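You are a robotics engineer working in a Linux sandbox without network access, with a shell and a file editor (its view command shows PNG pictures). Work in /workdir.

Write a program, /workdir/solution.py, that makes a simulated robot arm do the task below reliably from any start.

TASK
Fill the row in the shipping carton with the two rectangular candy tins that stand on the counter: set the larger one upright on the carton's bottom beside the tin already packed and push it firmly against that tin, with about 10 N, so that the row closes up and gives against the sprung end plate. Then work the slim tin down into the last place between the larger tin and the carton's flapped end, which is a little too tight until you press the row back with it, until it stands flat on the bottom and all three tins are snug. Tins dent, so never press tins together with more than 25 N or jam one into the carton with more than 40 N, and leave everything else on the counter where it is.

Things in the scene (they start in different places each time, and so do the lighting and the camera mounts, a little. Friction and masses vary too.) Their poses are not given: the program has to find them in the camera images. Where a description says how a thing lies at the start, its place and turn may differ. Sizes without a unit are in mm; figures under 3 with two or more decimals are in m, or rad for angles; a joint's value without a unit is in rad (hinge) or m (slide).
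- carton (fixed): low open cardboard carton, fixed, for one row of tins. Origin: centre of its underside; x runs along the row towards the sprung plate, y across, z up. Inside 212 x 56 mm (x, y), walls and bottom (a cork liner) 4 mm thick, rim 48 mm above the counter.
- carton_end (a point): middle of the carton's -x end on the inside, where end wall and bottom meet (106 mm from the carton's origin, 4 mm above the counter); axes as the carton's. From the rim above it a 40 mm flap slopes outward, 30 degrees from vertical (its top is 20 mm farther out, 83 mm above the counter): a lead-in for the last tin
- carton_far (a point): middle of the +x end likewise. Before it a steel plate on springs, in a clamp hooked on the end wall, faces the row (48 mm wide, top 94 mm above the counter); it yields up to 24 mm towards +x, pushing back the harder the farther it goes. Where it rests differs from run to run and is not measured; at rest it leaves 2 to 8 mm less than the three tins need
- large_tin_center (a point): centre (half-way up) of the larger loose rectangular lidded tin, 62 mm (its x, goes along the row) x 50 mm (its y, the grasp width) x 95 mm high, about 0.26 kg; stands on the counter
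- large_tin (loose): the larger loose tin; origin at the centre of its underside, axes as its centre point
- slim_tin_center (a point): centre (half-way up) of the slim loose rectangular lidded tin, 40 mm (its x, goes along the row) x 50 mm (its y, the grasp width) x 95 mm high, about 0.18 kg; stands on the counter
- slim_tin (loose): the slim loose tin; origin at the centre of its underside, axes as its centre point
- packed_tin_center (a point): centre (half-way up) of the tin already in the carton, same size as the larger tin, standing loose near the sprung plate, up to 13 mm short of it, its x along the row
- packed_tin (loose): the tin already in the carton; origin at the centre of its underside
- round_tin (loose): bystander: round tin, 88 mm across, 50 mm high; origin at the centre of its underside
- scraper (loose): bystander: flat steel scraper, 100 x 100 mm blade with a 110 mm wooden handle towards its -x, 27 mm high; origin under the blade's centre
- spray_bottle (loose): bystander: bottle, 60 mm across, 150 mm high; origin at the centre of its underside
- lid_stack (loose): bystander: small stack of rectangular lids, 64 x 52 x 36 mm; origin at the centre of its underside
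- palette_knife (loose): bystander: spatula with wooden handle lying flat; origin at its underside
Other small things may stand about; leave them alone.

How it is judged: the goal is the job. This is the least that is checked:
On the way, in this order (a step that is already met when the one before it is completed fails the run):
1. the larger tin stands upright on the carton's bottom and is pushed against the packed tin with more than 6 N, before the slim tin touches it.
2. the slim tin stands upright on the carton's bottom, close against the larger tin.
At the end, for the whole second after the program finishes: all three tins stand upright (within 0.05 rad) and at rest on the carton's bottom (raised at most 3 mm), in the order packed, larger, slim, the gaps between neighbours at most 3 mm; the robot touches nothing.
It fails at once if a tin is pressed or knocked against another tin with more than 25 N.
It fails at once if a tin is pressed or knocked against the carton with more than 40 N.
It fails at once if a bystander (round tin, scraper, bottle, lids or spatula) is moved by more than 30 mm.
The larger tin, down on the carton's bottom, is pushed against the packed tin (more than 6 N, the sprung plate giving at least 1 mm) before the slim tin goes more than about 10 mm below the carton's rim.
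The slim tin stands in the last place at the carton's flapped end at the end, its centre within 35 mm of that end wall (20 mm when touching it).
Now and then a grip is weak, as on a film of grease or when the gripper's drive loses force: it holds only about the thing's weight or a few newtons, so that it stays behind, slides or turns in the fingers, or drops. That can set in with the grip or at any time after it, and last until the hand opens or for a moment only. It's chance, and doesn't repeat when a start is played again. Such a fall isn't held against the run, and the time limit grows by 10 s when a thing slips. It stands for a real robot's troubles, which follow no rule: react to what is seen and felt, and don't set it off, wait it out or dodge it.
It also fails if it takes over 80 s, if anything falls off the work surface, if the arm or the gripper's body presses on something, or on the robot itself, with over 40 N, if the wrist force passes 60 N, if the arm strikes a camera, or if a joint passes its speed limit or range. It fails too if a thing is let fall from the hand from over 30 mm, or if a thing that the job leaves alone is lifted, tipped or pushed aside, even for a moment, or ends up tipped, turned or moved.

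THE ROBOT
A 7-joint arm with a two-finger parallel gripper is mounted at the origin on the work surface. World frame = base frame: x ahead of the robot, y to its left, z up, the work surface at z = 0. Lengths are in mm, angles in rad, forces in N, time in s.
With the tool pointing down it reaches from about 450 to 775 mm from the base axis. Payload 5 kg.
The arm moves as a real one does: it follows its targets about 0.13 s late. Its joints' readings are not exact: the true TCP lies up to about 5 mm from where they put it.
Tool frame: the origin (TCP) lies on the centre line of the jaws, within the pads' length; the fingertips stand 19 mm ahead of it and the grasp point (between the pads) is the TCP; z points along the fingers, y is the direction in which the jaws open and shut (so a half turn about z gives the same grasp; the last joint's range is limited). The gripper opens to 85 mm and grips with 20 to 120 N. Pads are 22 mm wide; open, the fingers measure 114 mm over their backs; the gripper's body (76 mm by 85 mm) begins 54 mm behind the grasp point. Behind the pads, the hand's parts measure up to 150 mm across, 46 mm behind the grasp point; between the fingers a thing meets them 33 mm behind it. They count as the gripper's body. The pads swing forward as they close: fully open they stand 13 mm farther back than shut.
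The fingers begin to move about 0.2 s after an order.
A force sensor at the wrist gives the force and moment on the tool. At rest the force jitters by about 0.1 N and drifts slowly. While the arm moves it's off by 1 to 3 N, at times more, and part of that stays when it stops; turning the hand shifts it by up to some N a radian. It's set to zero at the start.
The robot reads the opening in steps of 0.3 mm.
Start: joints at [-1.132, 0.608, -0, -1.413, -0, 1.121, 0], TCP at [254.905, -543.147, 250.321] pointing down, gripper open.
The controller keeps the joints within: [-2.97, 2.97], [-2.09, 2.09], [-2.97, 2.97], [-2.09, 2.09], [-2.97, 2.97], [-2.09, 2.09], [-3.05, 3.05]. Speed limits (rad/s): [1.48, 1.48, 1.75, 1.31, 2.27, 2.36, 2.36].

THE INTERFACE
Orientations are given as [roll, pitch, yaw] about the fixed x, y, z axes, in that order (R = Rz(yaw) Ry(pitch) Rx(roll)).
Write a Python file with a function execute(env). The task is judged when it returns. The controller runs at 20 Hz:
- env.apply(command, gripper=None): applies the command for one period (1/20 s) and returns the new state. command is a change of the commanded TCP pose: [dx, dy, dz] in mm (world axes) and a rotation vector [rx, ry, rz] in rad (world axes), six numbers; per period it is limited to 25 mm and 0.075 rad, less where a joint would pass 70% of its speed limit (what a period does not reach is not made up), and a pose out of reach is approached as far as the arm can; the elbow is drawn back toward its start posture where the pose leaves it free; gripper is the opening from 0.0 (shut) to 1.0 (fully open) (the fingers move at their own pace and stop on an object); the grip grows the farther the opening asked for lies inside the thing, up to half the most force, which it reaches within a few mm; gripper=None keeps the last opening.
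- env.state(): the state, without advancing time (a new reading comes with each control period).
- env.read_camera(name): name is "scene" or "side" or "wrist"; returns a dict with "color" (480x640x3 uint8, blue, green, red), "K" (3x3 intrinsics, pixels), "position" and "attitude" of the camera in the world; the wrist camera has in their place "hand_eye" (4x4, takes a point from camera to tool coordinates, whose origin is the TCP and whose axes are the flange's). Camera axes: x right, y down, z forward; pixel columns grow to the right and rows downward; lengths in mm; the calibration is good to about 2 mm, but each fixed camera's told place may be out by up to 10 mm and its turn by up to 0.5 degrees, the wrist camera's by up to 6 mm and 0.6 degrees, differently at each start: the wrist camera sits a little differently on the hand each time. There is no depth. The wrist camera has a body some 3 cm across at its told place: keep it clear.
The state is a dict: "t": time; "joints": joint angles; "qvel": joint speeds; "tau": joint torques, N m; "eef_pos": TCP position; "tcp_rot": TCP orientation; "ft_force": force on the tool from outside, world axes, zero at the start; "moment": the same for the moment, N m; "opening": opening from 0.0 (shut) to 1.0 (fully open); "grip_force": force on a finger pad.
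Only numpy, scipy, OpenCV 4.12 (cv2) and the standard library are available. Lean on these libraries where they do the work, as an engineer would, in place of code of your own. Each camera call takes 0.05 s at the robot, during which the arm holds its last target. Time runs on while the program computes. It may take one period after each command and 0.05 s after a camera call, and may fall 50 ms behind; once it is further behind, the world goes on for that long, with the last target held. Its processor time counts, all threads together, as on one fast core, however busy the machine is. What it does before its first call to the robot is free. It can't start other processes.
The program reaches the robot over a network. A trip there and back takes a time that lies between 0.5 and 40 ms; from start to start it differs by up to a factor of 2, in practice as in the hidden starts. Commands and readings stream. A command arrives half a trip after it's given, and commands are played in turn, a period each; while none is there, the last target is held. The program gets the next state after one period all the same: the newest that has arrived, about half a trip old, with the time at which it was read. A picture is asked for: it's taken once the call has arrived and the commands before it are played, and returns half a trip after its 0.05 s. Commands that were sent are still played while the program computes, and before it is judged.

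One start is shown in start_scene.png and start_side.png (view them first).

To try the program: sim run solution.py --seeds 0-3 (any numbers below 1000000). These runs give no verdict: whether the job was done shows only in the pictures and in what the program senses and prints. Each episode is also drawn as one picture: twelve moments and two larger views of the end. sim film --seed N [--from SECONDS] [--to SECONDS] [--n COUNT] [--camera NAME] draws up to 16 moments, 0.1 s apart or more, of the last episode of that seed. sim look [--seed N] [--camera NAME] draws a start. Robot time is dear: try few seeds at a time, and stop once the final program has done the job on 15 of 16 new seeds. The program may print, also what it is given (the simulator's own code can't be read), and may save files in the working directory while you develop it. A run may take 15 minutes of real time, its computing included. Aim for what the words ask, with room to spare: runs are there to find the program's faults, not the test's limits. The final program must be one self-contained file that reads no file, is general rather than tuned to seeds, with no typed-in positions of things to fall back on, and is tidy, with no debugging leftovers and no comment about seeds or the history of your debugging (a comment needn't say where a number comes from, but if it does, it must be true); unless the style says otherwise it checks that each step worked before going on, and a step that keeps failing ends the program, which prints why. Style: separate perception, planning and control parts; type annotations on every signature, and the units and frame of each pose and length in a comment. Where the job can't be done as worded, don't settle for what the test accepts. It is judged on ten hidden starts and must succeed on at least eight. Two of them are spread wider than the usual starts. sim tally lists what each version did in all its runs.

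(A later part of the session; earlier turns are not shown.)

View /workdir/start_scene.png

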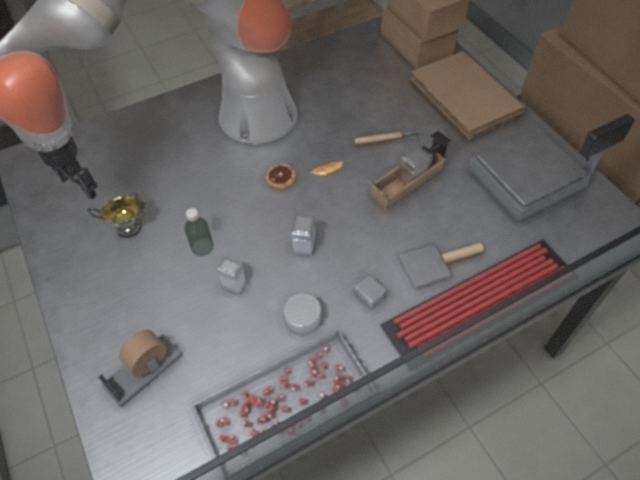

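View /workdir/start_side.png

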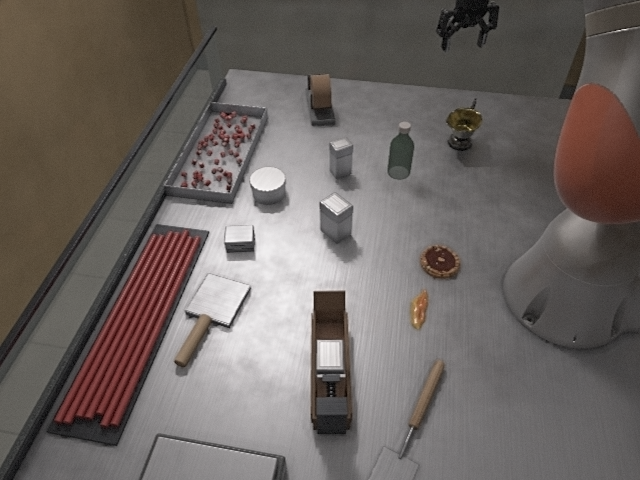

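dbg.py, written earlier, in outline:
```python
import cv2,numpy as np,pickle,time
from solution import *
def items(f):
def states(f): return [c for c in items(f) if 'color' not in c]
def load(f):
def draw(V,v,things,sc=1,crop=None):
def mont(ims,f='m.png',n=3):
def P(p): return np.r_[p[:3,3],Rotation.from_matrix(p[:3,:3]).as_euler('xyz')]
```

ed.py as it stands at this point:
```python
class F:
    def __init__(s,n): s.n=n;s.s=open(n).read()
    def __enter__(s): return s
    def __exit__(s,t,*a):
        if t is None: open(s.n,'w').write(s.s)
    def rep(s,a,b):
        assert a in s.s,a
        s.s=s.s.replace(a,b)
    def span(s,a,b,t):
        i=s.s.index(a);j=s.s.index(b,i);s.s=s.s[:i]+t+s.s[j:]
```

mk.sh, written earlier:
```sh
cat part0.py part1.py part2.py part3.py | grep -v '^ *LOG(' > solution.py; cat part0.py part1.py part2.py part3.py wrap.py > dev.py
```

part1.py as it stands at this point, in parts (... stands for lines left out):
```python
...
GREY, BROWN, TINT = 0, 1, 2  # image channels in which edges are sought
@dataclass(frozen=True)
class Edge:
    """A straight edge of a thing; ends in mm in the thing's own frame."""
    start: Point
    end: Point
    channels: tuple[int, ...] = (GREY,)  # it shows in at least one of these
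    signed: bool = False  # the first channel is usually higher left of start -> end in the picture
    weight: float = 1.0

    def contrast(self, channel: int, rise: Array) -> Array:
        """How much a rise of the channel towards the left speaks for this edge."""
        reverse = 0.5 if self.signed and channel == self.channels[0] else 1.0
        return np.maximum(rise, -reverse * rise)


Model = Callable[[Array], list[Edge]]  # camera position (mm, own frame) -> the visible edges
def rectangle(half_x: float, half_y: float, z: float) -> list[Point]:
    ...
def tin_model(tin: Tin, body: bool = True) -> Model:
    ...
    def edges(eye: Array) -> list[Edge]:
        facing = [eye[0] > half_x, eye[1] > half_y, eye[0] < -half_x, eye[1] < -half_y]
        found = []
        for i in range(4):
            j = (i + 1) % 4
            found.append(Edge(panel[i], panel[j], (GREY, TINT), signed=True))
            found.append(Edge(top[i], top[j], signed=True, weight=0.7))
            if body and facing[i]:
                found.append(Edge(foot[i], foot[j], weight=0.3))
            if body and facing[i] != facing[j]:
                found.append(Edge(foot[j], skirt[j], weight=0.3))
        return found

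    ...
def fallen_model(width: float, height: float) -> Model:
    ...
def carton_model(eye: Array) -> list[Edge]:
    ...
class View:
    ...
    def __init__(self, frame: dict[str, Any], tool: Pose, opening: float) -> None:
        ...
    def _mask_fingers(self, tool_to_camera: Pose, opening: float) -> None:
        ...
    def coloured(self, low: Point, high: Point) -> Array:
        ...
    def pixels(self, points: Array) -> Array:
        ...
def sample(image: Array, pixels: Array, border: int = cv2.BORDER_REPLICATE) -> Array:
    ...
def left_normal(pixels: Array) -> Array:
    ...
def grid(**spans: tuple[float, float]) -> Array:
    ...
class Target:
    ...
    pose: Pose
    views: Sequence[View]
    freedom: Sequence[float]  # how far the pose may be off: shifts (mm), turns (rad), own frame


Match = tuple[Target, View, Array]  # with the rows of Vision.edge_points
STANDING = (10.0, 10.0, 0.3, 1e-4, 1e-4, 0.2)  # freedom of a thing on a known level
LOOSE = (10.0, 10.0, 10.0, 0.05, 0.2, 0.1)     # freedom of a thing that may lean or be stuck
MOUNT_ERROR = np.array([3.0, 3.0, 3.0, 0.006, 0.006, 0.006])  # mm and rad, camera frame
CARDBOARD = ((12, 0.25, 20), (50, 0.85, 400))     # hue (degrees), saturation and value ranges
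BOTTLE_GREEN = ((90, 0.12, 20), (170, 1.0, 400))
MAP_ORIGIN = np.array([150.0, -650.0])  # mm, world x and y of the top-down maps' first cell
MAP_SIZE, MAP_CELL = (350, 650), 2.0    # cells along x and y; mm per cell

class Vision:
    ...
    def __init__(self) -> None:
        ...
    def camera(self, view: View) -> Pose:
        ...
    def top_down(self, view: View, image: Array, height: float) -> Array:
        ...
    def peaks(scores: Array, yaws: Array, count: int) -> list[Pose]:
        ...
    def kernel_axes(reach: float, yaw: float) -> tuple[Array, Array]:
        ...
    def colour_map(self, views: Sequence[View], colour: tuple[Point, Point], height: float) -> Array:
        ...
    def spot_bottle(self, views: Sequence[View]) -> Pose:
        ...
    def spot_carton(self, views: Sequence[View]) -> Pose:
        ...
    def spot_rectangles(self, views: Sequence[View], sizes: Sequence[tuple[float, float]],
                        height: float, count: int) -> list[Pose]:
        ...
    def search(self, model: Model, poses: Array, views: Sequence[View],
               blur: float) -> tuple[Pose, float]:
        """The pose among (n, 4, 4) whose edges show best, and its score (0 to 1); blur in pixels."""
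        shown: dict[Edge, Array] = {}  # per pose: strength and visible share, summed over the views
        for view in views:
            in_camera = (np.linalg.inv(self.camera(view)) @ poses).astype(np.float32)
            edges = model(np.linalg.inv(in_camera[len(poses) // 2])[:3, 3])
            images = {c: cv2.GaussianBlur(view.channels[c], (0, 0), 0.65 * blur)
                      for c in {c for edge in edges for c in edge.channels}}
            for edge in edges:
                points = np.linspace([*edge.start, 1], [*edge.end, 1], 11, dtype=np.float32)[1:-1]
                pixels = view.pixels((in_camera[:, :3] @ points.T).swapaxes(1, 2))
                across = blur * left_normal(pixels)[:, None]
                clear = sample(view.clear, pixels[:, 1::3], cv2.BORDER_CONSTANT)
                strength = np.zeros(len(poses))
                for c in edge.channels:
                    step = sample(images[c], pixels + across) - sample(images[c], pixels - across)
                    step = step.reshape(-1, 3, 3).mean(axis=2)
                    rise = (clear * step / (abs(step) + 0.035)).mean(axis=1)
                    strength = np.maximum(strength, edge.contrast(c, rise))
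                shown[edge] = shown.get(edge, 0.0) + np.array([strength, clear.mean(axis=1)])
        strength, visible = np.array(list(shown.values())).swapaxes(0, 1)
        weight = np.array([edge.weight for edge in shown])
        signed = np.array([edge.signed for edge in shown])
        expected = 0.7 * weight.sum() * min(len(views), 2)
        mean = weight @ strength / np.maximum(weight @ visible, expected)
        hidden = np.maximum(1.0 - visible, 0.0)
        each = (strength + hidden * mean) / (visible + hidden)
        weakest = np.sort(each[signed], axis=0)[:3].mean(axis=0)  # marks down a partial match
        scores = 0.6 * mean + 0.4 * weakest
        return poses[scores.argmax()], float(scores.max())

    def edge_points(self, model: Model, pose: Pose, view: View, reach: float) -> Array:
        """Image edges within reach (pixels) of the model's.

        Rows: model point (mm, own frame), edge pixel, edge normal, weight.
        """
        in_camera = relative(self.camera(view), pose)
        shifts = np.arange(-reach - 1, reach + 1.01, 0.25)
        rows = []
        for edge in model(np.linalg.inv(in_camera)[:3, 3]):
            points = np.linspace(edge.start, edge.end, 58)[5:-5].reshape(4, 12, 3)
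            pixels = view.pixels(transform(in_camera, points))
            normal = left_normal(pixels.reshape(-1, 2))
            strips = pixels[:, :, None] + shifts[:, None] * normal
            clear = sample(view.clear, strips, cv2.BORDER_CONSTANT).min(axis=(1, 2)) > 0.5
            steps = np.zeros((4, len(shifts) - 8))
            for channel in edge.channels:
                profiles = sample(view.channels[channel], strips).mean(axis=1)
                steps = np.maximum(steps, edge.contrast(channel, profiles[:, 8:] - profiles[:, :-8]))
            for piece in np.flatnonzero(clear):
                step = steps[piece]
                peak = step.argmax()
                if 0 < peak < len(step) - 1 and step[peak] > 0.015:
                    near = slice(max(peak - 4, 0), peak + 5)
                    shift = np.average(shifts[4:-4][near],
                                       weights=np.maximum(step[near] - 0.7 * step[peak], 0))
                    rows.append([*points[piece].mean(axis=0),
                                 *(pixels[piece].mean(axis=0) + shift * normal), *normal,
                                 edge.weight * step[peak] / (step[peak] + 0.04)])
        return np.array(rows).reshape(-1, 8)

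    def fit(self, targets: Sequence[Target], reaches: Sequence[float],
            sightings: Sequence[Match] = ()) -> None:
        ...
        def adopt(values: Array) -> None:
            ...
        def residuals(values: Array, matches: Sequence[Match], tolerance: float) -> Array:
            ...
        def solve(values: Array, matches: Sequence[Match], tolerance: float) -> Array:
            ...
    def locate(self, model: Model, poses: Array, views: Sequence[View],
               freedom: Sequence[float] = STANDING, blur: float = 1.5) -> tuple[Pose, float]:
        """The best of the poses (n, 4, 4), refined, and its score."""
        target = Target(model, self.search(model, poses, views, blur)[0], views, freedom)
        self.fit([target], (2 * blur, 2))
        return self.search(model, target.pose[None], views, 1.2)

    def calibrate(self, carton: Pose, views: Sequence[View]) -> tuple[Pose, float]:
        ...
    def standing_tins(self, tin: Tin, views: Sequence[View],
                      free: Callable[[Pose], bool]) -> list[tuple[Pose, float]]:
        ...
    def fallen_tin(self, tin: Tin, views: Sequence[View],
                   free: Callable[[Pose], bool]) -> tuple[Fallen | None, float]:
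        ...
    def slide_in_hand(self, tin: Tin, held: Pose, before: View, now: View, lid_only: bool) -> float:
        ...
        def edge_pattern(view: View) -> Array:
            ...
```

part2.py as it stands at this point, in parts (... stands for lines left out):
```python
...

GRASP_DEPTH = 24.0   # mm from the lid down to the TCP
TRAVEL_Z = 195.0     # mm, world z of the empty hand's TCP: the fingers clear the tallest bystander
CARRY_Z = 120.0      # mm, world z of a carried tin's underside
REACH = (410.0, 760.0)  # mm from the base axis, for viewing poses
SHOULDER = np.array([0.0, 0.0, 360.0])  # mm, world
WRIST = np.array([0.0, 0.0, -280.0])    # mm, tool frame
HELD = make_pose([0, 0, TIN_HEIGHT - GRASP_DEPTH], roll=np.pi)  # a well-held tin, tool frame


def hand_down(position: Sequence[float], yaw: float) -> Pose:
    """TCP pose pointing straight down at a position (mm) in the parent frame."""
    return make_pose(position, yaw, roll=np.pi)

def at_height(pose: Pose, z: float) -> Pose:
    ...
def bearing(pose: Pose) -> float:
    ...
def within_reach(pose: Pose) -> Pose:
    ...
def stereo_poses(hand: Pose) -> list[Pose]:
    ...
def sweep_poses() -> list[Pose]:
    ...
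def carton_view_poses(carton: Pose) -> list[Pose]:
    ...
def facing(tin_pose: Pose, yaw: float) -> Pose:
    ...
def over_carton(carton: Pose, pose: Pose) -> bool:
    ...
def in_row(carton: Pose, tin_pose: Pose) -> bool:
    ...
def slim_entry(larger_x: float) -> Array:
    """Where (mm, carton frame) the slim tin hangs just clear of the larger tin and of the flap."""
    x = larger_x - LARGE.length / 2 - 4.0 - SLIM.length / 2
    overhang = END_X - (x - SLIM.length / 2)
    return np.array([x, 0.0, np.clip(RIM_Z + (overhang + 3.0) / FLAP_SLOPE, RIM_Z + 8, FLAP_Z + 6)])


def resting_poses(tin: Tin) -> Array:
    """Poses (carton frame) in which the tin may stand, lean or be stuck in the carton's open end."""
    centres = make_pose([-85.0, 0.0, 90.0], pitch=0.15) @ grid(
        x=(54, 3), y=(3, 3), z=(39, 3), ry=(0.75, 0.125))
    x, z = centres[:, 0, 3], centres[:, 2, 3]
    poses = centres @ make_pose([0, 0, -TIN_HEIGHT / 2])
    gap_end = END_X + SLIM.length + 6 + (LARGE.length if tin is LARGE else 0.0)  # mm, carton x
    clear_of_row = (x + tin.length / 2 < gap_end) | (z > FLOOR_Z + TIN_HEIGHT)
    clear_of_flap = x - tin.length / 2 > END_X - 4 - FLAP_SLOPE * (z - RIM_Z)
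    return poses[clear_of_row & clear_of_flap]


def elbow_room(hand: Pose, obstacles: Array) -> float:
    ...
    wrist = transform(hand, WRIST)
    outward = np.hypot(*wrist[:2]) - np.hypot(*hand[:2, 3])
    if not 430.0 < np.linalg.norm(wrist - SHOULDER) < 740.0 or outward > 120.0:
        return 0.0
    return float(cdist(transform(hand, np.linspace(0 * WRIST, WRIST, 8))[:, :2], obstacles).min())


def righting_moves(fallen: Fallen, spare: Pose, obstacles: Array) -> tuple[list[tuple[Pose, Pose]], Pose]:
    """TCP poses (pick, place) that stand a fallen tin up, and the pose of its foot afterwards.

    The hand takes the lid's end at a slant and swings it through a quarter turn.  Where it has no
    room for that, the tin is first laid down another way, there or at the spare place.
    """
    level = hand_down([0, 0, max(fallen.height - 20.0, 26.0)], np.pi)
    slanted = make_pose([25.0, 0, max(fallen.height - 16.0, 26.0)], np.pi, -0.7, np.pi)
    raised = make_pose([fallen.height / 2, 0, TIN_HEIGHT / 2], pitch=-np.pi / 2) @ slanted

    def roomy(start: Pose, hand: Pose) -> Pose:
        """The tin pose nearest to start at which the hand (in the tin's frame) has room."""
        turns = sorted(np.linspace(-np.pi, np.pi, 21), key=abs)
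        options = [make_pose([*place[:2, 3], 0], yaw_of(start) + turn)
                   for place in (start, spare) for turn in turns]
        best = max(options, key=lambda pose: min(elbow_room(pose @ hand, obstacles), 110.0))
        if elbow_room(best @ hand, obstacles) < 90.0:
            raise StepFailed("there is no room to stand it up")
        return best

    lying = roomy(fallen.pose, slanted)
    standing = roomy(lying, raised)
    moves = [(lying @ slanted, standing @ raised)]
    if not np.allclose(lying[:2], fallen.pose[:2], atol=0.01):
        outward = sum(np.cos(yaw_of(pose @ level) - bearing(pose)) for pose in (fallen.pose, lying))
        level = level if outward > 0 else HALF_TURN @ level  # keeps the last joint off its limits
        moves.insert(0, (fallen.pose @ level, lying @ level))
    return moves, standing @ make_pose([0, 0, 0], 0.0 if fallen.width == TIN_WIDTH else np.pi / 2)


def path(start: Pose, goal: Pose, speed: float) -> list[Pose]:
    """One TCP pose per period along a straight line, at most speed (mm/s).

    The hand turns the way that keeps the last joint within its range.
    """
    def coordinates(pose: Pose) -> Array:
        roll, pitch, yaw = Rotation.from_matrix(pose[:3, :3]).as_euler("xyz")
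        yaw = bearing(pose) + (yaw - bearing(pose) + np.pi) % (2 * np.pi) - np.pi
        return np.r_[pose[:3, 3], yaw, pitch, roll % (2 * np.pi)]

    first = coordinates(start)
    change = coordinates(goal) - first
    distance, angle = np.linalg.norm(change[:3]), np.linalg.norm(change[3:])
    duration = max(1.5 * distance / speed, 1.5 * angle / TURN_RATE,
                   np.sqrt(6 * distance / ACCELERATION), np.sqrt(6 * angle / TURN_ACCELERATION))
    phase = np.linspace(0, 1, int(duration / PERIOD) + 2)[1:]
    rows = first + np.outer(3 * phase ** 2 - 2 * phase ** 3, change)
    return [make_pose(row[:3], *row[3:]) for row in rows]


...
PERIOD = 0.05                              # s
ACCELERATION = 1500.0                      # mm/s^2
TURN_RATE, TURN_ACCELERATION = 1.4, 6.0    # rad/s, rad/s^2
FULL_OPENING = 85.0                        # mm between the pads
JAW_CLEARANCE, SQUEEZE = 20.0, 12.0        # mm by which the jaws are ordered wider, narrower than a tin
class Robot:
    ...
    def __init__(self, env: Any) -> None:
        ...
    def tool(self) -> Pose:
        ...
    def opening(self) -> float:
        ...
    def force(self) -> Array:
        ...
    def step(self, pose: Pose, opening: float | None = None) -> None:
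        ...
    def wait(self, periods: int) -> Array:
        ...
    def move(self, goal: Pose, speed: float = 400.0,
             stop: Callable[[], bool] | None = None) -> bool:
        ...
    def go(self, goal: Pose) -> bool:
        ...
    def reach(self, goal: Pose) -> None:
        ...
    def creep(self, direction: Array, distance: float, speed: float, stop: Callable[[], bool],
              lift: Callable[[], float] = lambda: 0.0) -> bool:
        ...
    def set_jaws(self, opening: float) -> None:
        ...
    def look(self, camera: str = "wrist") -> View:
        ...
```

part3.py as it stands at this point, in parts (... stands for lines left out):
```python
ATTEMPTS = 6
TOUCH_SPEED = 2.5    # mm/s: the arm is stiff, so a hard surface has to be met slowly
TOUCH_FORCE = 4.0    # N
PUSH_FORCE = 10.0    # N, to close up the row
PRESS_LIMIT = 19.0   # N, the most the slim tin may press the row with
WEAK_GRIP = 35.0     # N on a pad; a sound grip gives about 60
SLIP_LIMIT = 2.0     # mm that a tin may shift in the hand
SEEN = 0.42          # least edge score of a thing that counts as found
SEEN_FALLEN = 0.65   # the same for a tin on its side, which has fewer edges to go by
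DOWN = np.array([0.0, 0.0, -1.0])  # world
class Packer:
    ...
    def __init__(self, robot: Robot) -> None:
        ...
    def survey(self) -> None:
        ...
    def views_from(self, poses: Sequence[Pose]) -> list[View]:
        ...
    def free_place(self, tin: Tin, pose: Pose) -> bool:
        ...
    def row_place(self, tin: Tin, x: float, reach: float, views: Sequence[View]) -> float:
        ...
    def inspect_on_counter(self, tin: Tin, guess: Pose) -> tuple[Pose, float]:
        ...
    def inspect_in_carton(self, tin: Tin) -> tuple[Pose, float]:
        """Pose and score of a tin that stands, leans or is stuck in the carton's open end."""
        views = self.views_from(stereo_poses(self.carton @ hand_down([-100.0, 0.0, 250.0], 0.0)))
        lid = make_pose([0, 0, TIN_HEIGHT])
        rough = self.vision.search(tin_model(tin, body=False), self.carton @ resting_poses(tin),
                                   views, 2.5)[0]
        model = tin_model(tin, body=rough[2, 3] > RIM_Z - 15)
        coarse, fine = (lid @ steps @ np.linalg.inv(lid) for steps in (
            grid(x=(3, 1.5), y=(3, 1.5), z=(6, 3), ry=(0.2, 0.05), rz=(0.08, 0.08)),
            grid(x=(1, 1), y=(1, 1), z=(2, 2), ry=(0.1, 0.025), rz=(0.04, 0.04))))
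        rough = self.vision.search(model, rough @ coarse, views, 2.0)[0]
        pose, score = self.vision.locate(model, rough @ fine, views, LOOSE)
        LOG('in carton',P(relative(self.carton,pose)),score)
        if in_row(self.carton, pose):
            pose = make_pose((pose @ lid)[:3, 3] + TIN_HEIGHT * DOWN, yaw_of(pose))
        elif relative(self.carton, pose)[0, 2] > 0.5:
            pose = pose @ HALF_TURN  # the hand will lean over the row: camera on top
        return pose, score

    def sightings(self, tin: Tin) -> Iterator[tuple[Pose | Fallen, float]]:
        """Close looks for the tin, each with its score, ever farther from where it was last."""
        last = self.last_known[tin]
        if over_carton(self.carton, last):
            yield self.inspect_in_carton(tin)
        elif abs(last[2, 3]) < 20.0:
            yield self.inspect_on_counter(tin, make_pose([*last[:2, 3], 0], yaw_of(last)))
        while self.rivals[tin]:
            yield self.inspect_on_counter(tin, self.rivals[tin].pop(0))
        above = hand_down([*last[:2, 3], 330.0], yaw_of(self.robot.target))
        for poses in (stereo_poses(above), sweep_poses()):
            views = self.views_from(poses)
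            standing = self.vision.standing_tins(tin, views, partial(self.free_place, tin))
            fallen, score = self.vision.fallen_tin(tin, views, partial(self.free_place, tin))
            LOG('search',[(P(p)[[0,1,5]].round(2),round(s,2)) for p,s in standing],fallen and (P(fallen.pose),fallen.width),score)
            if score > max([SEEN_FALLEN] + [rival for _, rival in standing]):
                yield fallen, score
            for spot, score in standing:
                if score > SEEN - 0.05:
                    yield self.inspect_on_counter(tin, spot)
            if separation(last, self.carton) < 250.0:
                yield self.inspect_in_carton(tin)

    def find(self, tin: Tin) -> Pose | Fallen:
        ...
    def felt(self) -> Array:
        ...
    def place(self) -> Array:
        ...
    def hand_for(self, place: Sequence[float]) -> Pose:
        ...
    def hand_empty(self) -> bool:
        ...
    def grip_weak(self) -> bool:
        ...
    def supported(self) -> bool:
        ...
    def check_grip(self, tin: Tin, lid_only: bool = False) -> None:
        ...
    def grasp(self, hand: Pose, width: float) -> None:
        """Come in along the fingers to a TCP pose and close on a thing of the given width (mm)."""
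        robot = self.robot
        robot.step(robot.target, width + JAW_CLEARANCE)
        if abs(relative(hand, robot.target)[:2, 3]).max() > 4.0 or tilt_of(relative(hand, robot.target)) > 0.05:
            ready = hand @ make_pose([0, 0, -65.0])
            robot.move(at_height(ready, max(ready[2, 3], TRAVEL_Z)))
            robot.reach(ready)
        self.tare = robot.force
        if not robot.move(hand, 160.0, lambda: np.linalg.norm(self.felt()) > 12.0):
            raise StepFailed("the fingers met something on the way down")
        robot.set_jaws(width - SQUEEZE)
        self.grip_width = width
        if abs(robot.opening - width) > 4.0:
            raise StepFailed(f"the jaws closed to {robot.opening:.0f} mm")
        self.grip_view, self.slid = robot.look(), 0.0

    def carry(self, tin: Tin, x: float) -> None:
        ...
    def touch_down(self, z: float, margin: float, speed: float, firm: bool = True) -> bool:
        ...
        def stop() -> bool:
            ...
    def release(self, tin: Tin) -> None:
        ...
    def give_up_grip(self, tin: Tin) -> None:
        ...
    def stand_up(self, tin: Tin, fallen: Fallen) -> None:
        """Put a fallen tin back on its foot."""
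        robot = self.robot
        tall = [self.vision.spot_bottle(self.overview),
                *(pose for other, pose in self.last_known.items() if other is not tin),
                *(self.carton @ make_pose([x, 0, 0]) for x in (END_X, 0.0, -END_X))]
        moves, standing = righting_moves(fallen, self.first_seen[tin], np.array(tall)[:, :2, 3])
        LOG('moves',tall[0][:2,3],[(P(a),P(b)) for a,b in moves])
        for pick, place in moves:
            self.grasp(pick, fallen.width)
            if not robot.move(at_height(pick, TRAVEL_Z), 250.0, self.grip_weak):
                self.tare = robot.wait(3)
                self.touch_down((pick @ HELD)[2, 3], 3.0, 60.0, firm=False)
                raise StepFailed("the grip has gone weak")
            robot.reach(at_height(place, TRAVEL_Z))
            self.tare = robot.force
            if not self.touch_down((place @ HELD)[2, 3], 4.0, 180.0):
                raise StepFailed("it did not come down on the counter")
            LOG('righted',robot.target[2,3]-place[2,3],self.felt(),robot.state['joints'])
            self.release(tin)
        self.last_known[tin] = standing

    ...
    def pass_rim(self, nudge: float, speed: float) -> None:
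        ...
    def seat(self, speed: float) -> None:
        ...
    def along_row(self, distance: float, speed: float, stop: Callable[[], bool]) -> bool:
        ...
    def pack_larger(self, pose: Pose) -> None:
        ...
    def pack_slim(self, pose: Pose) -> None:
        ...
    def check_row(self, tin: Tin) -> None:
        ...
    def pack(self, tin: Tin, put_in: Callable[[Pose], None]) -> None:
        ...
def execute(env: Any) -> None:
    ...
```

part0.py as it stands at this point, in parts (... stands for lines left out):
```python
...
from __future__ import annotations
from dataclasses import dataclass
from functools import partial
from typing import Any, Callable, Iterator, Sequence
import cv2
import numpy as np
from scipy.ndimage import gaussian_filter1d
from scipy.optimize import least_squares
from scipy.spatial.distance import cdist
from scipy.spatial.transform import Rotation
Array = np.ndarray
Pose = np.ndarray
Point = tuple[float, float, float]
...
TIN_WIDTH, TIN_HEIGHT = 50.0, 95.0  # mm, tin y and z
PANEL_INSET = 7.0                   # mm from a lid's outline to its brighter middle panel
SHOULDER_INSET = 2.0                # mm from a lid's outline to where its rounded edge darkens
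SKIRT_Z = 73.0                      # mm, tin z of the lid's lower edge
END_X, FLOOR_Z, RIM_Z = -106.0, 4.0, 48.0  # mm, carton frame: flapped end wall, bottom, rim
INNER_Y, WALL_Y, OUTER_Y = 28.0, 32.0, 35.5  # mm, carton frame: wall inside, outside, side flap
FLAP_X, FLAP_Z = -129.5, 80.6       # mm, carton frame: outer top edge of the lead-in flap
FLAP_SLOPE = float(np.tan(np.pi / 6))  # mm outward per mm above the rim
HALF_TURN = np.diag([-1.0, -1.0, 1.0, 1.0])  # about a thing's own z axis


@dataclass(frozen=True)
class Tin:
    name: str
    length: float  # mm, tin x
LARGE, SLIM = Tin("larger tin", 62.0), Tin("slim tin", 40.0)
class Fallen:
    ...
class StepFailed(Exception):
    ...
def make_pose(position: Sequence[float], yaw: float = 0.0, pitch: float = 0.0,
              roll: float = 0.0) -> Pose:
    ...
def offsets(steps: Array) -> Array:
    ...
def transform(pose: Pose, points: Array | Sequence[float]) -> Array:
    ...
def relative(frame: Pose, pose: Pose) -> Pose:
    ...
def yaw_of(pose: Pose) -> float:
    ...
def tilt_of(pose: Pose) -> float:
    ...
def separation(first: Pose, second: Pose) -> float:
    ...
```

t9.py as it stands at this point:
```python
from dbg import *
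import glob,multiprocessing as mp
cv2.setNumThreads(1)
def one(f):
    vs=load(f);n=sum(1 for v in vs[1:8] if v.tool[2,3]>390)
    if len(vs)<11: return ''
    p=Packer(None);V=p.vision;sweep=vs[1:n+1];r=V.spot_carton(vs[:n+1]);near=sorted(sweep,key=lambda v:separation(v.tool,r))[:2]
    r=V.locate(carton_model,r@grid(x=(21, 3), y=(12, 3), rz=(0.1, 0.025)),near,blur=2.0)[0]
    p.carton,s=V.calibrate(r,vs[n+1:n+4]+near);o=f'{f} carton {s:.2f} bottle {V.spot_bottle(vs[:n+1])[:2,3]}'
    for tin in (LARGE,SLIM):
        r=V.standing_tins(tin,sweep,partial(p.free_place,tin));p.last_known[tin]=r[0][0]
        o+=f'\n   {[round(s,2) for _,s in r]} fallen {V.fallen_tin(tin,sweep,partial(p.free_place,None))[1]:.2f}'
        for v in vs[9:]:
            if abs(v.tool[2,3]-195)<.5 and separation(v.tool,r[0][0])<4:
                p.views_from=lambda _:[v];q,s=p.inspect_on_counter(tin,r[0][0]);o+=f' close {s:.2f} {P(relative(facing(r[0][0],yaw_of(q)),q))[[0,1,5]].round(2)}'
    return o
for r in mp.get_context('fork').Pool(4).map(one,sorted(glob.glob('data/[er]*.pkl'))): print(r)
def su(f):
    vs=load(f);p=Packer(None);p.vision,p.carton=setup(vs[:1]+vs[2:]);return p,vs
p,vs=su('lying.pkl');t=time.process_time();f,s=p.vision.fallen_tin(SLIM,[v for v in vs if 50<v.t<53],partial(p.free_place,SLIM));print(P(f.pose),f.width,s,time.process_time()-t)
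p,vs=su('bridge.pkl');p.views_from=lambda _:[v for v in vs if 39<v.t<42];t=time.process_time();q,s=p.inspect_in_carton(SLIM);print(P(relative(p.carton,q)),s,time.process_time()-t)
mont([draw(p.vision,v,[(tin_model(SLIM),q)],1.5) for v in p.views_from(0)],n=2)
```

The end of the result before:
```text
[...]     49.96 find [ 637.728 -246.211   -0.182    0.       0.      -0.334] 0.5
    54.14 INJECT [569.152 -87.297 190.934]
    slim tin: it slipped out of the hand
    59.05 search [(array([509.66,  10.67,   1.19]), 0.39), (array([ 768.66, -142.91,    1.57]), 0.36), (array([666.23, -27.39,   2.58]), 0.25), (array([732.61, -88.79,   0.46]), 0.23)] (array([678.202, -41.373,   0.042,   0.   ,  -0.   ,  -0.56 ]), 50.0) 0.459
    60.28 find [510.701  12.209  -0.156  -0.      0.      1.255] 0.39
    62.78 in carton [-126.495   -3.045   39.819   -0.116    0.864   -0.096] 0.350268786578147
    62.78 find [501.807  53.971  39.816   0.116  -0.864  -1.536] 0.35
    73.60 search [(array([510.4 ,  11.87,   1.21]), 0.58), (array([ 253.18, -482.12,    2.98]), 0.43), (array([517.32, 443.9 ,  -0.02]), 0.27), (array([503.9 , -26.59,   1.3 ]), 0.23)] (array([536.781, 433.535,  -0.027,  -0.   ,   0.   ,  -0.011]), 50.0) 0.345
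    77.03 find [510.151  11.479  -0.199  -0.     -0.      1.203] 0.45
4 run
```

```bash
cd /workdir; cp data/e375848.pkl bridge2.pkl; python3 -c "
from dbg import *
a=load('data/e371644.pkl');b=load('data/e375848.pkl');V,c=setup(a[:1]+a[2:])
at=lambda vs,t:min(vs,key=lambda v:abs(v.t-t))
z=lambda im:cv2.resize(im[150:330,170:410],(640,480),interpolation=2)
d=lambda t,p,y:draw(V,at(a,t),[(tin_model(SLIM),make_pose(p,y))],8/3)[400:880,453:1093]
mont([z(at(a,35.6).img),d(35.6,[637.8,-245.8,0],-.34),z(at(a,16.4).img),z(at(a,60.2).img),d(60.2,[510.7,12.2,0],1.255),at(a,37).img,at(b,35).img,at(b,63.5).img,at(b,65).img])
for s in [s for s in states('data/e380217.pkl') if 45<s['t']<64][::6]: print(round(s['t'],2),s['eef_pos'].round(),s['tcp_rot'].round(2),s['joints'].round(2))
"
```

View /workdir/m.png

```text
45.65 [427.  19. 330.] [-3.14 -0.    1.12] [-0.01  0.15  0.06 -1.84 -0.01  1.15 -1.07]
45.95 [434.   4. 318.] [-3.14 -0.06  1.16] [-0.07  0.16  0.04 -1.86  0.06  1.09 -1.22]
46.25 [452. -41. 281.] [-3.13 -0.25  1.29] [-0.26  0.27  0.02 -1.86  0.29  1.03 -1.69]
46.55 [476. -98. 235.] [-3.11 -0.48  1.44] [-0.49  0.51  0.05 -1.72  0.46  1.16 -2.14]
46.85 [ 485. -121.  211.] [-3.1  -0.58  1.51] [-0.58  0.64  0.09 -1.62  0.48  1.23 -2.26]
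47.15 [ 485. -122.  151.] [-3.1  -0.58  1.51] [-0.59  0.74  0.11 -1.64  0.48  1.13 -2.31]
47.45 [ 485. -122.  101.] [-3.1  -0.58  1.51] [-0.61  0.83  0.12 -1.64  0.48  1.04 -2.35]
47.75 [ 485. -122.   97.] [-3.1  -0.58  1.51] [-0.62  0.83  0.14 -1.64  0.47  1.03 -2.34]
48.05 [ 488. -129.   92.] [-3.11 -0.61  1.53] [-0.65  0.87  0.16 -1.6   0.46  1.06 -2.37]
48.35 [ 496. -149.   76.] [-3.14 -0.7   1.59] [-0.71  0.97  0.19 -1.49  0.45  1.15 -2.44]
48.65 [ 496. -149.   75.] [ 3.14 -0.7   1.6 ] [-0.71  0.98  0.2  -1.49  0.44  1.15 -2.44]
48.95 [ 496. -129.   51.] [ 3.14 -0.7   1.6 ] [-0.7   1.01  0.22 -1.51  0.44  1.08 -2.45]
49.25 [ 495. -109.   28.] [-3.14 -0.7   1.6 ] [-0.69  1.04  0.23 -1.54  0.45  1.02 -2.45]
49.55 [ 495. -108.   26.] [ 3.14 -0.7   1.6 ] [-0.69  1.05  0.24 -1.54  0.44  1.01 -2.45]
49.92 [ 495. -108.   30.] [-3.14 -0.7   1.6 ] [-0.69  1.04  0.25 -1.54  0.44  1.02 -2.44]
50.22 [ 495. -108.   76.] [-3.14 -0.7   1.6 ] [-0.7   0.95  0.26 -1.56  0.44  1.07 -2.4 ]
50.52 [ 496. -108.  145.] [ 3.14 -0.7   1.6 ] [-0.71  0.83  0.27 -1.58  0.44  1.17 -2.34]
50.82 [ 495. -108.  190.] [ 3.14 -0.7   1.6 ] [-0.71  0.75  0.27 -1.57  0.44  1.24 -2.3 ]
51.12 [ 495. -108.  195.] [-3.14 -0.68  1.56] [-0.71  0.72  0.27 -1.6   0.45  1.21 -2.28]
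51.42 [ 495. -107.  195.] [-3.14 -0.62  1.43] [-0.7   0.66  0.25 -1.68  0.48  1.1  -2.2 ]
51.72 [ 495. -106.  195.] [-3.14 -0.51  1.22] [-0.64  0.56  0.2  -1.79  0.51  0.93 -2.01]
52.02 [ 495. -104.  194.] [-3.14 -0.37  0.93] [-0.48  0.47  0.1  -1.88  0.46  0.76 -1.66]
52.32 [ 495. -102.  194.] [-3.13 -0.22  0.64] [-0.26  0.43 -0.05 -1.89  0.31  0.72 -1.17]
52.62 [ 495. -100.  194.] [-3.12 -0.06  0.31] [-0.06  0.48 -0.21 -1.81  0.19  0.83 -0.68]
52.92 [495. -98. 195.] [-3.11  0.13 -0.06] [ 0.01  0.58 -0.28 -1.66  0.18  1.06 -0.28]
53.22 [495. -96. 194.] [-3.1   0.31 -0.42] [-0.04  0.68 -0.29 -1.52  0.27  1.28  0.01]
53.52 [495. -94. 194.] [-3.09  0.48 -0.75] [-0.15  0.75 -0.27 -1.45  0.4   1.43  0.23]
53.82 [495. -92. 194.] [-3.08  0.62 -1.04] [-0.26  0.78 -0.23 -1.45  0.54  1.48  0.39]
54.12 [495. -91. 195.] [-3.07  0.74 -1.26] [-0.36  0.78 -0.17 -1.5   0.66  1.46  0.49]
54.42 [495. -90. 195.] [-3.06  0.81 -1.4 ] [-0.45  0.78 -0.11 -1.55  0.73  1.43  0.54]
54.72 [495. -89. 195.] [-3.05  0.83 -1.45] [-0.5   0.77 -0.06 -1.57  0.74  1.4   0.57]
55.02 [495. -89. 195.] [-3.05  0.84 -1.45] [-0.53  0.77 -0.02 -1.57  0.72  1.39  0.58]
55.32 [495. -89. 195.] [-3.09  0.85 -1.49] [-0.55  0.78  0.01 -1.56  0.7   1.39  0.63]
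55.62 [495. -89. 195.] [-3.14  0.87 -1.54] [-0.58  0.79  0.05 -1.55  0.68  1.4   0.67]
55.92 [495. -89. 192.] [-3.14  0.87 -1.54] [-0.6   0.8   0.08 -1.55  0.67  1.39  0.68]
56.22 [495. -89. 157.] [-3.14  0.87 -1.54] [-0.62  0.86  0.11 -1.55  0.65  1.33  0.66]
56.52 [495. -89. 107.] [ 3.14  0.87 -1.54] [-0.63  0.95  0.13 -1.54  0.64  1.26  0.62]
56.82 [495. -89.  78.] [ 3.14  0.87 -1.54] [-0.65  1.01  0.15 -1.52  0.62  1.22  0.61]
57.12 [495. -89.  76.] [-3.14  0.87 -1.54] [-0.66  1.02  0.17 -1.52  0.6   1.21  0.62]
57.42 [495. -89.  75.] [-3.14  0.87 -1.54] [-0.67  1.02  0.19 -1.52  0.59  1.2   0.63]
57.72 [495. -89.  74.] [-3.14  0.87 -1.54] [-0.69  1.02  0.21 -1.52  0.58  1.2   0.63]
58.02 [495. -89.  74.] [-3.14  0.87 -1.54] [-0.7   1.03  0.22 -1.52  0.56  1.19  0.64]
58.32 [495. -89.  74.] [-3.14  0.87 -1.54] [-0.7   1.03  0.23 -1.52  0.55  1.19  0.65]
58.62 [495. -89.  74.] [-3.14  0.87 -1.54] [-0.71  1.03  0.25 -1.52  0.54  1.19  0.66]
58.92 [ 495. -113.   94.] [-3.14  0.87 -1.54] [-0.74  1.01  0.24 -1.48  0.52  1.25  0.67]
59.22 [ 496. -131.  115.] [ 3.14  0.87 -1.54] [-0.76  0.99  0.25 -1.46  0.5   1.3   0.69]
59.52 [ 496. -131.  167.] [-3.14  0.87 -1.54] [-0.77  0.9   0.26 -1.47  0.5   1.36  0.74]
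59.82 [ 496. -131.  194.] [-3.14  0.87 -1.54] [-0.78  0.85  0.28 -1.46  0.5   1.4   0.77]
60.12 [ 496. -129.  195.] [-3.14  0.84 -1.44] [-0.75  0.87  0.28 -1.42  0.44  1.44  0.75]
60.42 [ 496. -126.  195.] [-3.14  0.79 -1.24] [-0.68  0.89  0.29 -1.34  0.32  1.52  0.69]
60.72 [ 495. -122.  195.] [-3.14  0.71 -0.95] [-0.59  0.9   0.29 -1.27  0.16  1.59  0.57]
61.02 [ 495. -116.  195.] [-3.14  0.61 -0.6 ] [-0.49  0.88  0.29 -1.26 -0.02  1.6   0.37]
61.32 [ 495. -111.  195.] [-3.14  0.5  -0.21] [-0.4   0.82  0.3  -1.32 -0.18  1.53  0.13]
61.62 [ 495. -104.  195.] [-3.14  0.39  0.19] [-0.35  0.73  0.32 -1.45 -0.31  1.38 -0.13]
61.92 [495. -99. 195.] [-3.14  0.28  0.58] [-0.35  0.64  0.35 -1.6  -0.4   1.2  -0.43]
62.22 [495. -93. 195.] [-3.14  0.18  0.94] [-0.39  0.57  0.4  -1.71 -0.42  1.05 -0.75]
62.52 [495. -88. 195.] [-3.14  0.1   1.24] [-0.46  0.53  0.44 -1.77 -0.39  0.95 -1.08]
62.82 [495. -85. 195.] [-3.14  0.04  1.47] [-0.51  0.52  0.47 -1.79 -0.34  0.91 -1.35]
63.12 [495. -83. 195.] [-3.14  0.    1.58] [-0.52  0.52  0.46 -1.79 -0.29  0.9  -1.51]
63.42 [495. -83. 195.] [-3.14  0.    1.6 ] [-0.49  0.52  0.42 -1.79 -0.26  0.9  -1.55]
63.84 [495. -83. 190.] [3.14 0.   1.6 ] [-0.46  0.52  0.38 -1.79 -0.24  0.88 -1.57]
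```

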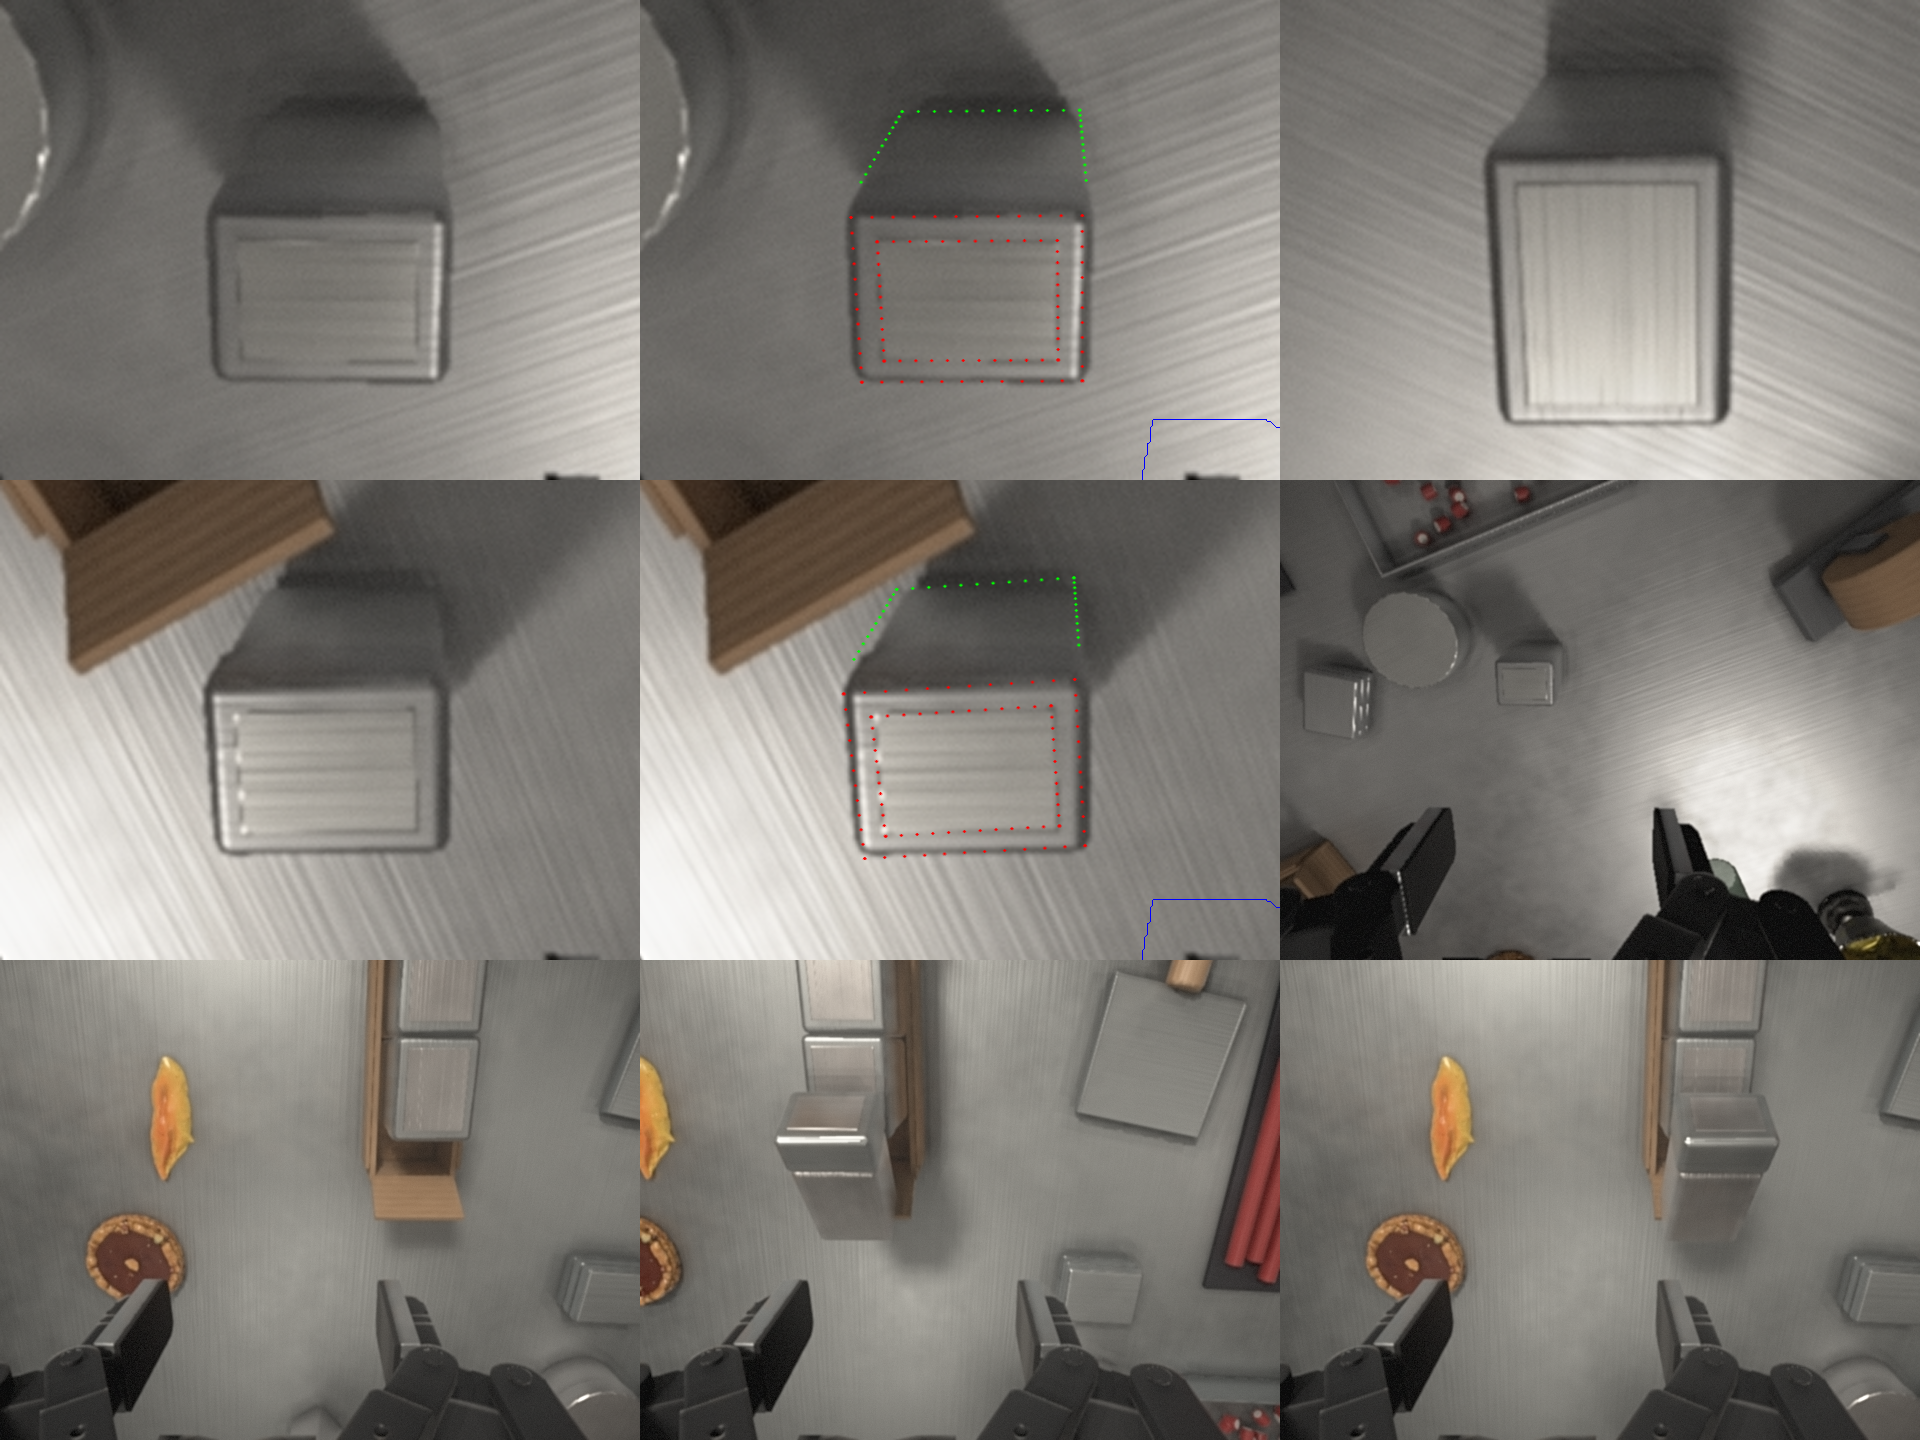

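```bash
cd /workdir; python3 - <<'E'
from ed import F
with F('part1.py') as f:
    f.rep("    weight: float = 1.0\n","    weight: float = 1.0\n    hairline: bool = False  # it may show as a thin grey line instead of a step\n")
    f.rep("(GREY, TINT), signed=True)","(GREY, TINT), signed=True, hairline=True)")
    f.span("                    step = sample(images[c]","                shown[edge] =",'''                    left, right = (sample(images[c], pixels + side * across) for side in (1, -1))
                    strength = np.maximum(strength, edge.contrast(c, along_edge(left - right, clear)))
                    if edge.hairline and c == GREY:
                        line = left + right - 2 * sample(images[c], pixels)
                        strength = np.maximum(strength, abs(along_edge(line, clear)))
''')
    f.rep("def grid(",'''def along_edge(response: Array, clear: Array) -> Array:
    """Responses (n, 9) along edges as one value each, -1 to 1, in which no part can dominate."""
    thirds = response.reshape(-1, 3, 3).mean(axis=2)
    return (clear * thirds / (abs(thirds) + 0.035)).mean(axis=1)


def grid(''')
    f.rep("profiles[:, :-8]))\n",'''profiles[:, :-8]))
                if edge.hairline and channel == GREY:
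                    line = profiles[:, 8:] + profiles[:, :-8] - 2 * profiles[:, 4:-4]
                    steps = np.maximum(steps, 1.2 * abs(line))
''')
    f.rep("        return self.search(model, target.pose[None], views, 1.2)\n\n    def calibrate","        nearby = target.pose @ grid(x=(0.4, 0.4), y=(0.4, 0.4))\n        return target.pose, self.search(model, nearby, views, 1.3)[1]\n\n    def calibrate")
    f.rep("LOOSE = (10.0, 10.0, 10.0, 0.05, 0.2, 0.1)     # freedom of a thing that may lean or be stuck","UPRIGHT = (10.0, 10.0, 10.0, 1e-4, 1e-4, 0.1)  # of an upright thing at any height\nLEANING = (10.0, 10.0, 10.0, 0.01, 0.2, 0.1)   # of a thing that may lean along its x")
with F('part2.py') as f:
    f.span("def resting_poses","def righting_moves",'''def seated_poses(tin: Tin) -> Array:
    """Poses (carton frame) in which the tin may stand or stick between the carton's walls."""
    play = 22.0 if tin is LARGE else 3.0  # mm along the row, either way
    middle = make_pose([END_X + tin.length / 2 + play - 3.0, 0.0, (FLOOR_Z + RIM_Z) / 2])
    return middle @ grid(x=(play, 1.5), y=(3, 1.5), z=(24, 2), rz=(0.04, 0.04))


def perched_poses(tin: Tin) -> list[Array]:
    """Poses (carton frame), grouped by lean, in which the tin may rest above the carton's rim."""
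    groups = []
    for pitch in np.linspace(-0.6, 1.2, 13):
        poses = (make_pose([-90.0, 0.0, 105.0]) @ grid(x=(45, 2.5), y=(3, 3), z=(24, 3))
                 @ make_pose([0, 0, 0], pitch=pitch) @ make_pose([0, 0, -TIN_HEIGHT / 2]))
        groups.append(poses[poses[:, 0, 3] > FLAP_X - tin.length / 2])
    return groups


def elbow_room(hand: Pose, obstacles: Array) -> float:
    """Distance (mm) from a leaning hand's axis to the nearest upright obstacle.

    obstacles: their tops (mm, world).  The result is 0 if the arm cannot take the pose.
    """
    wrist = transform(hand, WRIST)
    outward = np.hypot(*wrist[:2]) - np.hypot(*hand[:2, 3])
    if not 430.0 < np.linalg.norm(wrist - SHOULDER) < 740.0 or outward > 120.0:
        return 0.0
    parts = transform(hand, [*np.linspace(0 * WRIST, WRIST, 8), CAMERA_BRACKET])
    columns = np.linspace(obstacles * [1, 1, 0], obstacles, 5).reshape(-1, 3)
    return float(cdist(parts, columns).min())


''')
    f.rep("HELD = make_pose","CAMERA_BRACKET = (45.0, 10.0, -124.0)   # mm, tool frame: half-way out to the wrist camera\nHELD = make_pose")
    f.rep("obstacles), 110.0)","obstacles), 100.0)");f.rep("obstacles) < 90.0","obstacles) < 85.0")
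    f.rep("    duration = max(1.5 * distance / speed, 1.5 * angle / TURN_RATE,","    swing = np.linalg.norm(transform(goal, WRIST) - transform(start, WRIST))\n    duration = max(1.5 * max(distance, swing) / speed, 1.5 * angle / TURN_RATE,")
with F('part3.py') as f:
    f.span("        lid = make_pose","    def sightings",'''        lid, whole = tin_model(tin, body=False), tin_model(tin)
        seated = self.vision.locate(lid, self.carton @ seated_poses(tin), views, UPRIGHT)
        rough = max((self.vision.search(whole, self.carton @ poses, views, 2.5)
                     for poses in perched_poses(tin)), key=lambda item: item[1])[0]
        steps = grid(x=(3, 1.5), y=(3, 1.5), z=(4, 2), ry=(0.15, 0.03), rz=(0.06, 0.06))
        poses = rough @ make_pose([0, 0, TIN_HEIGHT]) @ steps @ make_pose([0, 0, -TIN_HEIGHT])
        perched, score = self.vision.locate(whole, poses, views, LEANING)
        LOG('in carton',P(relative(self.carton,seated[0])),round(seated[1],2),P(relative(self.carton,perched)),round(score,2))
        if relative(self.carton, perched)[0, 2] > 0.5:
            perched = perched @ HALF_TURN  # the hand will lean over the row: camera on top
        return seated if seated[1] >= score else (perched, score)

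''')
    f.span("        tall = [","        LOG('moves'",'''        tops = [transform(self.vision.spot_bottle(self.overview), [0, 0, BOTTLE_HEIGHT]),
                transform(self.last_known[SLIM if tin is LARGE else LARGE], [0, 0, TIN_HEIGHT]),
                *transform(self.carton, np.linspace([END_X, 0, FLAP_Z], [-END_X, 0, CLAMP_Z], 4))]
        moves, standing = righting_moves(fallen, self.first_seen[tin], np.array(tops))
''')
    f.rep("tall[0][:2,3]","tops[0]")
    f.rep("            robot.move(at_height(ready,","            robot.go(at_height(ready,")
    f.rep("            if not robot.move(at_height(pick, TRAVEL_Z)","            z = TRAVEL_Z if separation(pick, place) > 60.0 else 150.0  # mm, world z of the TCP\n            if not robot.move(at_height(pick, z)")
    f.rep("at_height(place, TRAVEL_Z)","at_height(place, z)")
    f.rep("(place @ HELD)[2, 3], 4.0","(place @ HELD)[2, 3], 3.5")
with F('part0.py') as f:
    f.rep("HALF_TURN =","CLAMP_Z, BOTTLE_HEIGHT = 130.0, 150.0  # mm above the counter\nHALF_TURN =")
with F('t9.py') as f:
    f.s=f.s[:f.s.index("p,vs=su('bridge.pkl')")]+'''
for fn,tin,a,b in (('bridge.pkl',SLIM,39,42),('bridge2.pkl',SLIM,63,65.5),('bridge2.pkl',LARGE,32,35.3),('bridge2.pkl',LARGE,41,44.2),('data/e371644.pkl',SLIM,60.5,63),('data/e378605.pkl',LARGE,43,46.5),('data/e378605.pkl',SLIM,43,46.5)):
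    p,vs=su(fn);p.views_from=lambda _:[v for v in vs if a<v.t<b];t=time.process_time();q,s=p.inspect_in_carton(tin);print(fn,tin.name,len(p.views_from(0)),P(relative(p.carton,q)),s,time.process_time()-t)
'''
E
sh mk.sh;OMP_NUM_THREADS=1 python3 t9.py
```

```text
data/e343981.pkl carton 0.83 bottle [ 322. -300.]
   [0.66, 0.37, 0.31, 0.28] fallen 0.38 close 0.73 [0.36 0.02 0.01]
   [0.78, 0.41, 0.39, 0.28] fallen 0.55 close 0.71 [-0.05  0.15  0.01]
data/e344058.pkl carton 0.72 bottle [ 350. -358.]
   [0.7, 0.51, 0.36, 0.29] fallen 0.51 close 0.70 [-0.41  0.54  0.  ]
   [0.73, 0.37, 0.28, 0.28] fallen 0.51 close 0.75 [-1.06  1.11 -0.  ]
data/e360537.pkl carton 0.83 bottle [ 336. -352.]
   [0.67, 0.37, 0.32, 0.29] fallen 0.43 close 0.65 [-1.37  0.05  0.  ]
   [0.67, 0.38, 0.3, 0.28] fallen 0.42 close 0.63 [-0.26  0.48 -0.02] close 0.62 [ 0.03  0.99 -0.02]
data/e361989.pkl carton 0.76 bottle [ 316. -360.]
   [0.69, 0.39, 0.27, 0.26] fallen 0.44 close 0.65 [-0.41  0.23  0.01]
   [0.7, 0.37, 0.28, 0.27] fallen 0.42 close 0.54 [-0.61 -0.45  0.04] close 0.60 [-0.3  -0.36  0.02]
data/e371644.pkl carton 0.68 bottle [ 314. -340.]
   [0.56, 0.37, 0.35, 0.35] fallen 0.46 close 0.56 [ 0.93 -1.52  0.01]
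   [0.63, 0.4, 0.4, 0.38] fallen 0.38 close 0.57 [-0.36 -0.67  0.  ] close 0.61 [-0.14 -1.04 -0.  ]
data/e375848.pkl carton 0.76 bottle [ 398. -322.]
   [0.63, 0.46, 0.36, 0.33] fallen 0.58 close 0.70 [-1.35 -1.08  0.01]
   [0.57, 0.39, 0.28, 0.26] fallen 0.51 close 0.58 [ 0.3  -0.25  0.01]
data/e376962.pkl carton 0.67 bottle [ 352. -360.]
   [0.72, 0.43, 0.35, 0.29] fallen 0.49 close 0.70 [ 0.1   0.69 -0.  ]
   [0.69, 0.48, 0.38, 0.31] fallen 0.52 close 0.53 [0.18 0.09 0.06]
data/e378605.pkl carton 0.74 bottle [ 314. -338.]
   [0.71, 0.45, 0.35, 0.32] fallen 0.38 close 0.73 [0.06 0.31 0.01]
   [0.72, 0.37, 0.24, 0.24] fallen 0.54 close 0.67 [0.18 0.29 0.01]
data/e380217.pkl carton 0.68 bottle [ 366. -352.]
   [0.72, 0.38, 0.34, 0.31] fallen 0.49 close 0.70 [-0.43  0.23 -0.01]
   [0.65, 0.44, 0.34, 0.31] fallen 0.44 close 0.60 [-0.29  0.27  0.02]
data/r342935.pkl carton 0.68 bottle [ 346. -342.]
   [0.69, 0.48, 0.42, 0.31] fallen 0.41 close 0.74 [-0.41  0.82  0.01]
   [0.77, 0.47, 0.44, 0.44] fallen 0.62 close 0.71 [-0.49  0.12  0.  ]
data/r363157.pkl carton 0.74 bottle [ 352. -288.]
   [0.6, 0.33, 0.31, 0.22] fallen 0.41 close 0.63 [ 0.38 -0.26  0.01]
   [0.66, 0.39, 0.27, 0.27] fallen 0.40 close 0.61 [-0.38 -0.11  0.01]
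data/r363478.pkl carton 0.80 bottle [ 326. -356.]
   [0.73, 0.39, 0.35, 0.29] fallen 0.52 close 0.70 [-1.24  0.42  0.  ]
   [0.75, 0.4, 0.33, 0.32] fallen 0.52 close 0.74 [-0.72 -0.01  0.  ]
[483.446 -52.625  -0.309  -0.      0.      2.799] 40.0 0.8115168278500783 0.6221991300000003
bridge.pkl slim tin 2 [-127.271   -0.      87.142    0.019   -0.999    3.122] 0.46205015296737356 0.5266429430000001
bridge2.pkl slim tin 2 [-91.649   3.672  40.965   0.032  -0.875   3.1  ] 0.4139701956960683 0.5504557429999997
bridge2.pkl larger tin 2 [-39.442   0.689   4.661   0.      0.     -0.   ] 0.5958286189127202 0.7099838920000003
bridge2.pkl larger tin 2 [-39.505   3.628   4.87    0.      0.     -0.001] 0.6021238769240238 0.7077893629999998
data/e371644.pkl slim tin 2 [-86.014  -0.204  -0.779  -0.      0.     -0.028] 0.3760691448206118 0.5739117509999989
data/e378605.pkl larger tin 2 [-38.903   1.034   4.194  -0.     -0.     -0.002] 0.8209685048051908 0.6848127539999993
data/e378605.pkl slim tin 2 [-134.171    0.919   45.399    0.039   -0.996    3.095] 0.36996069676746984 0.5577501539999989
```

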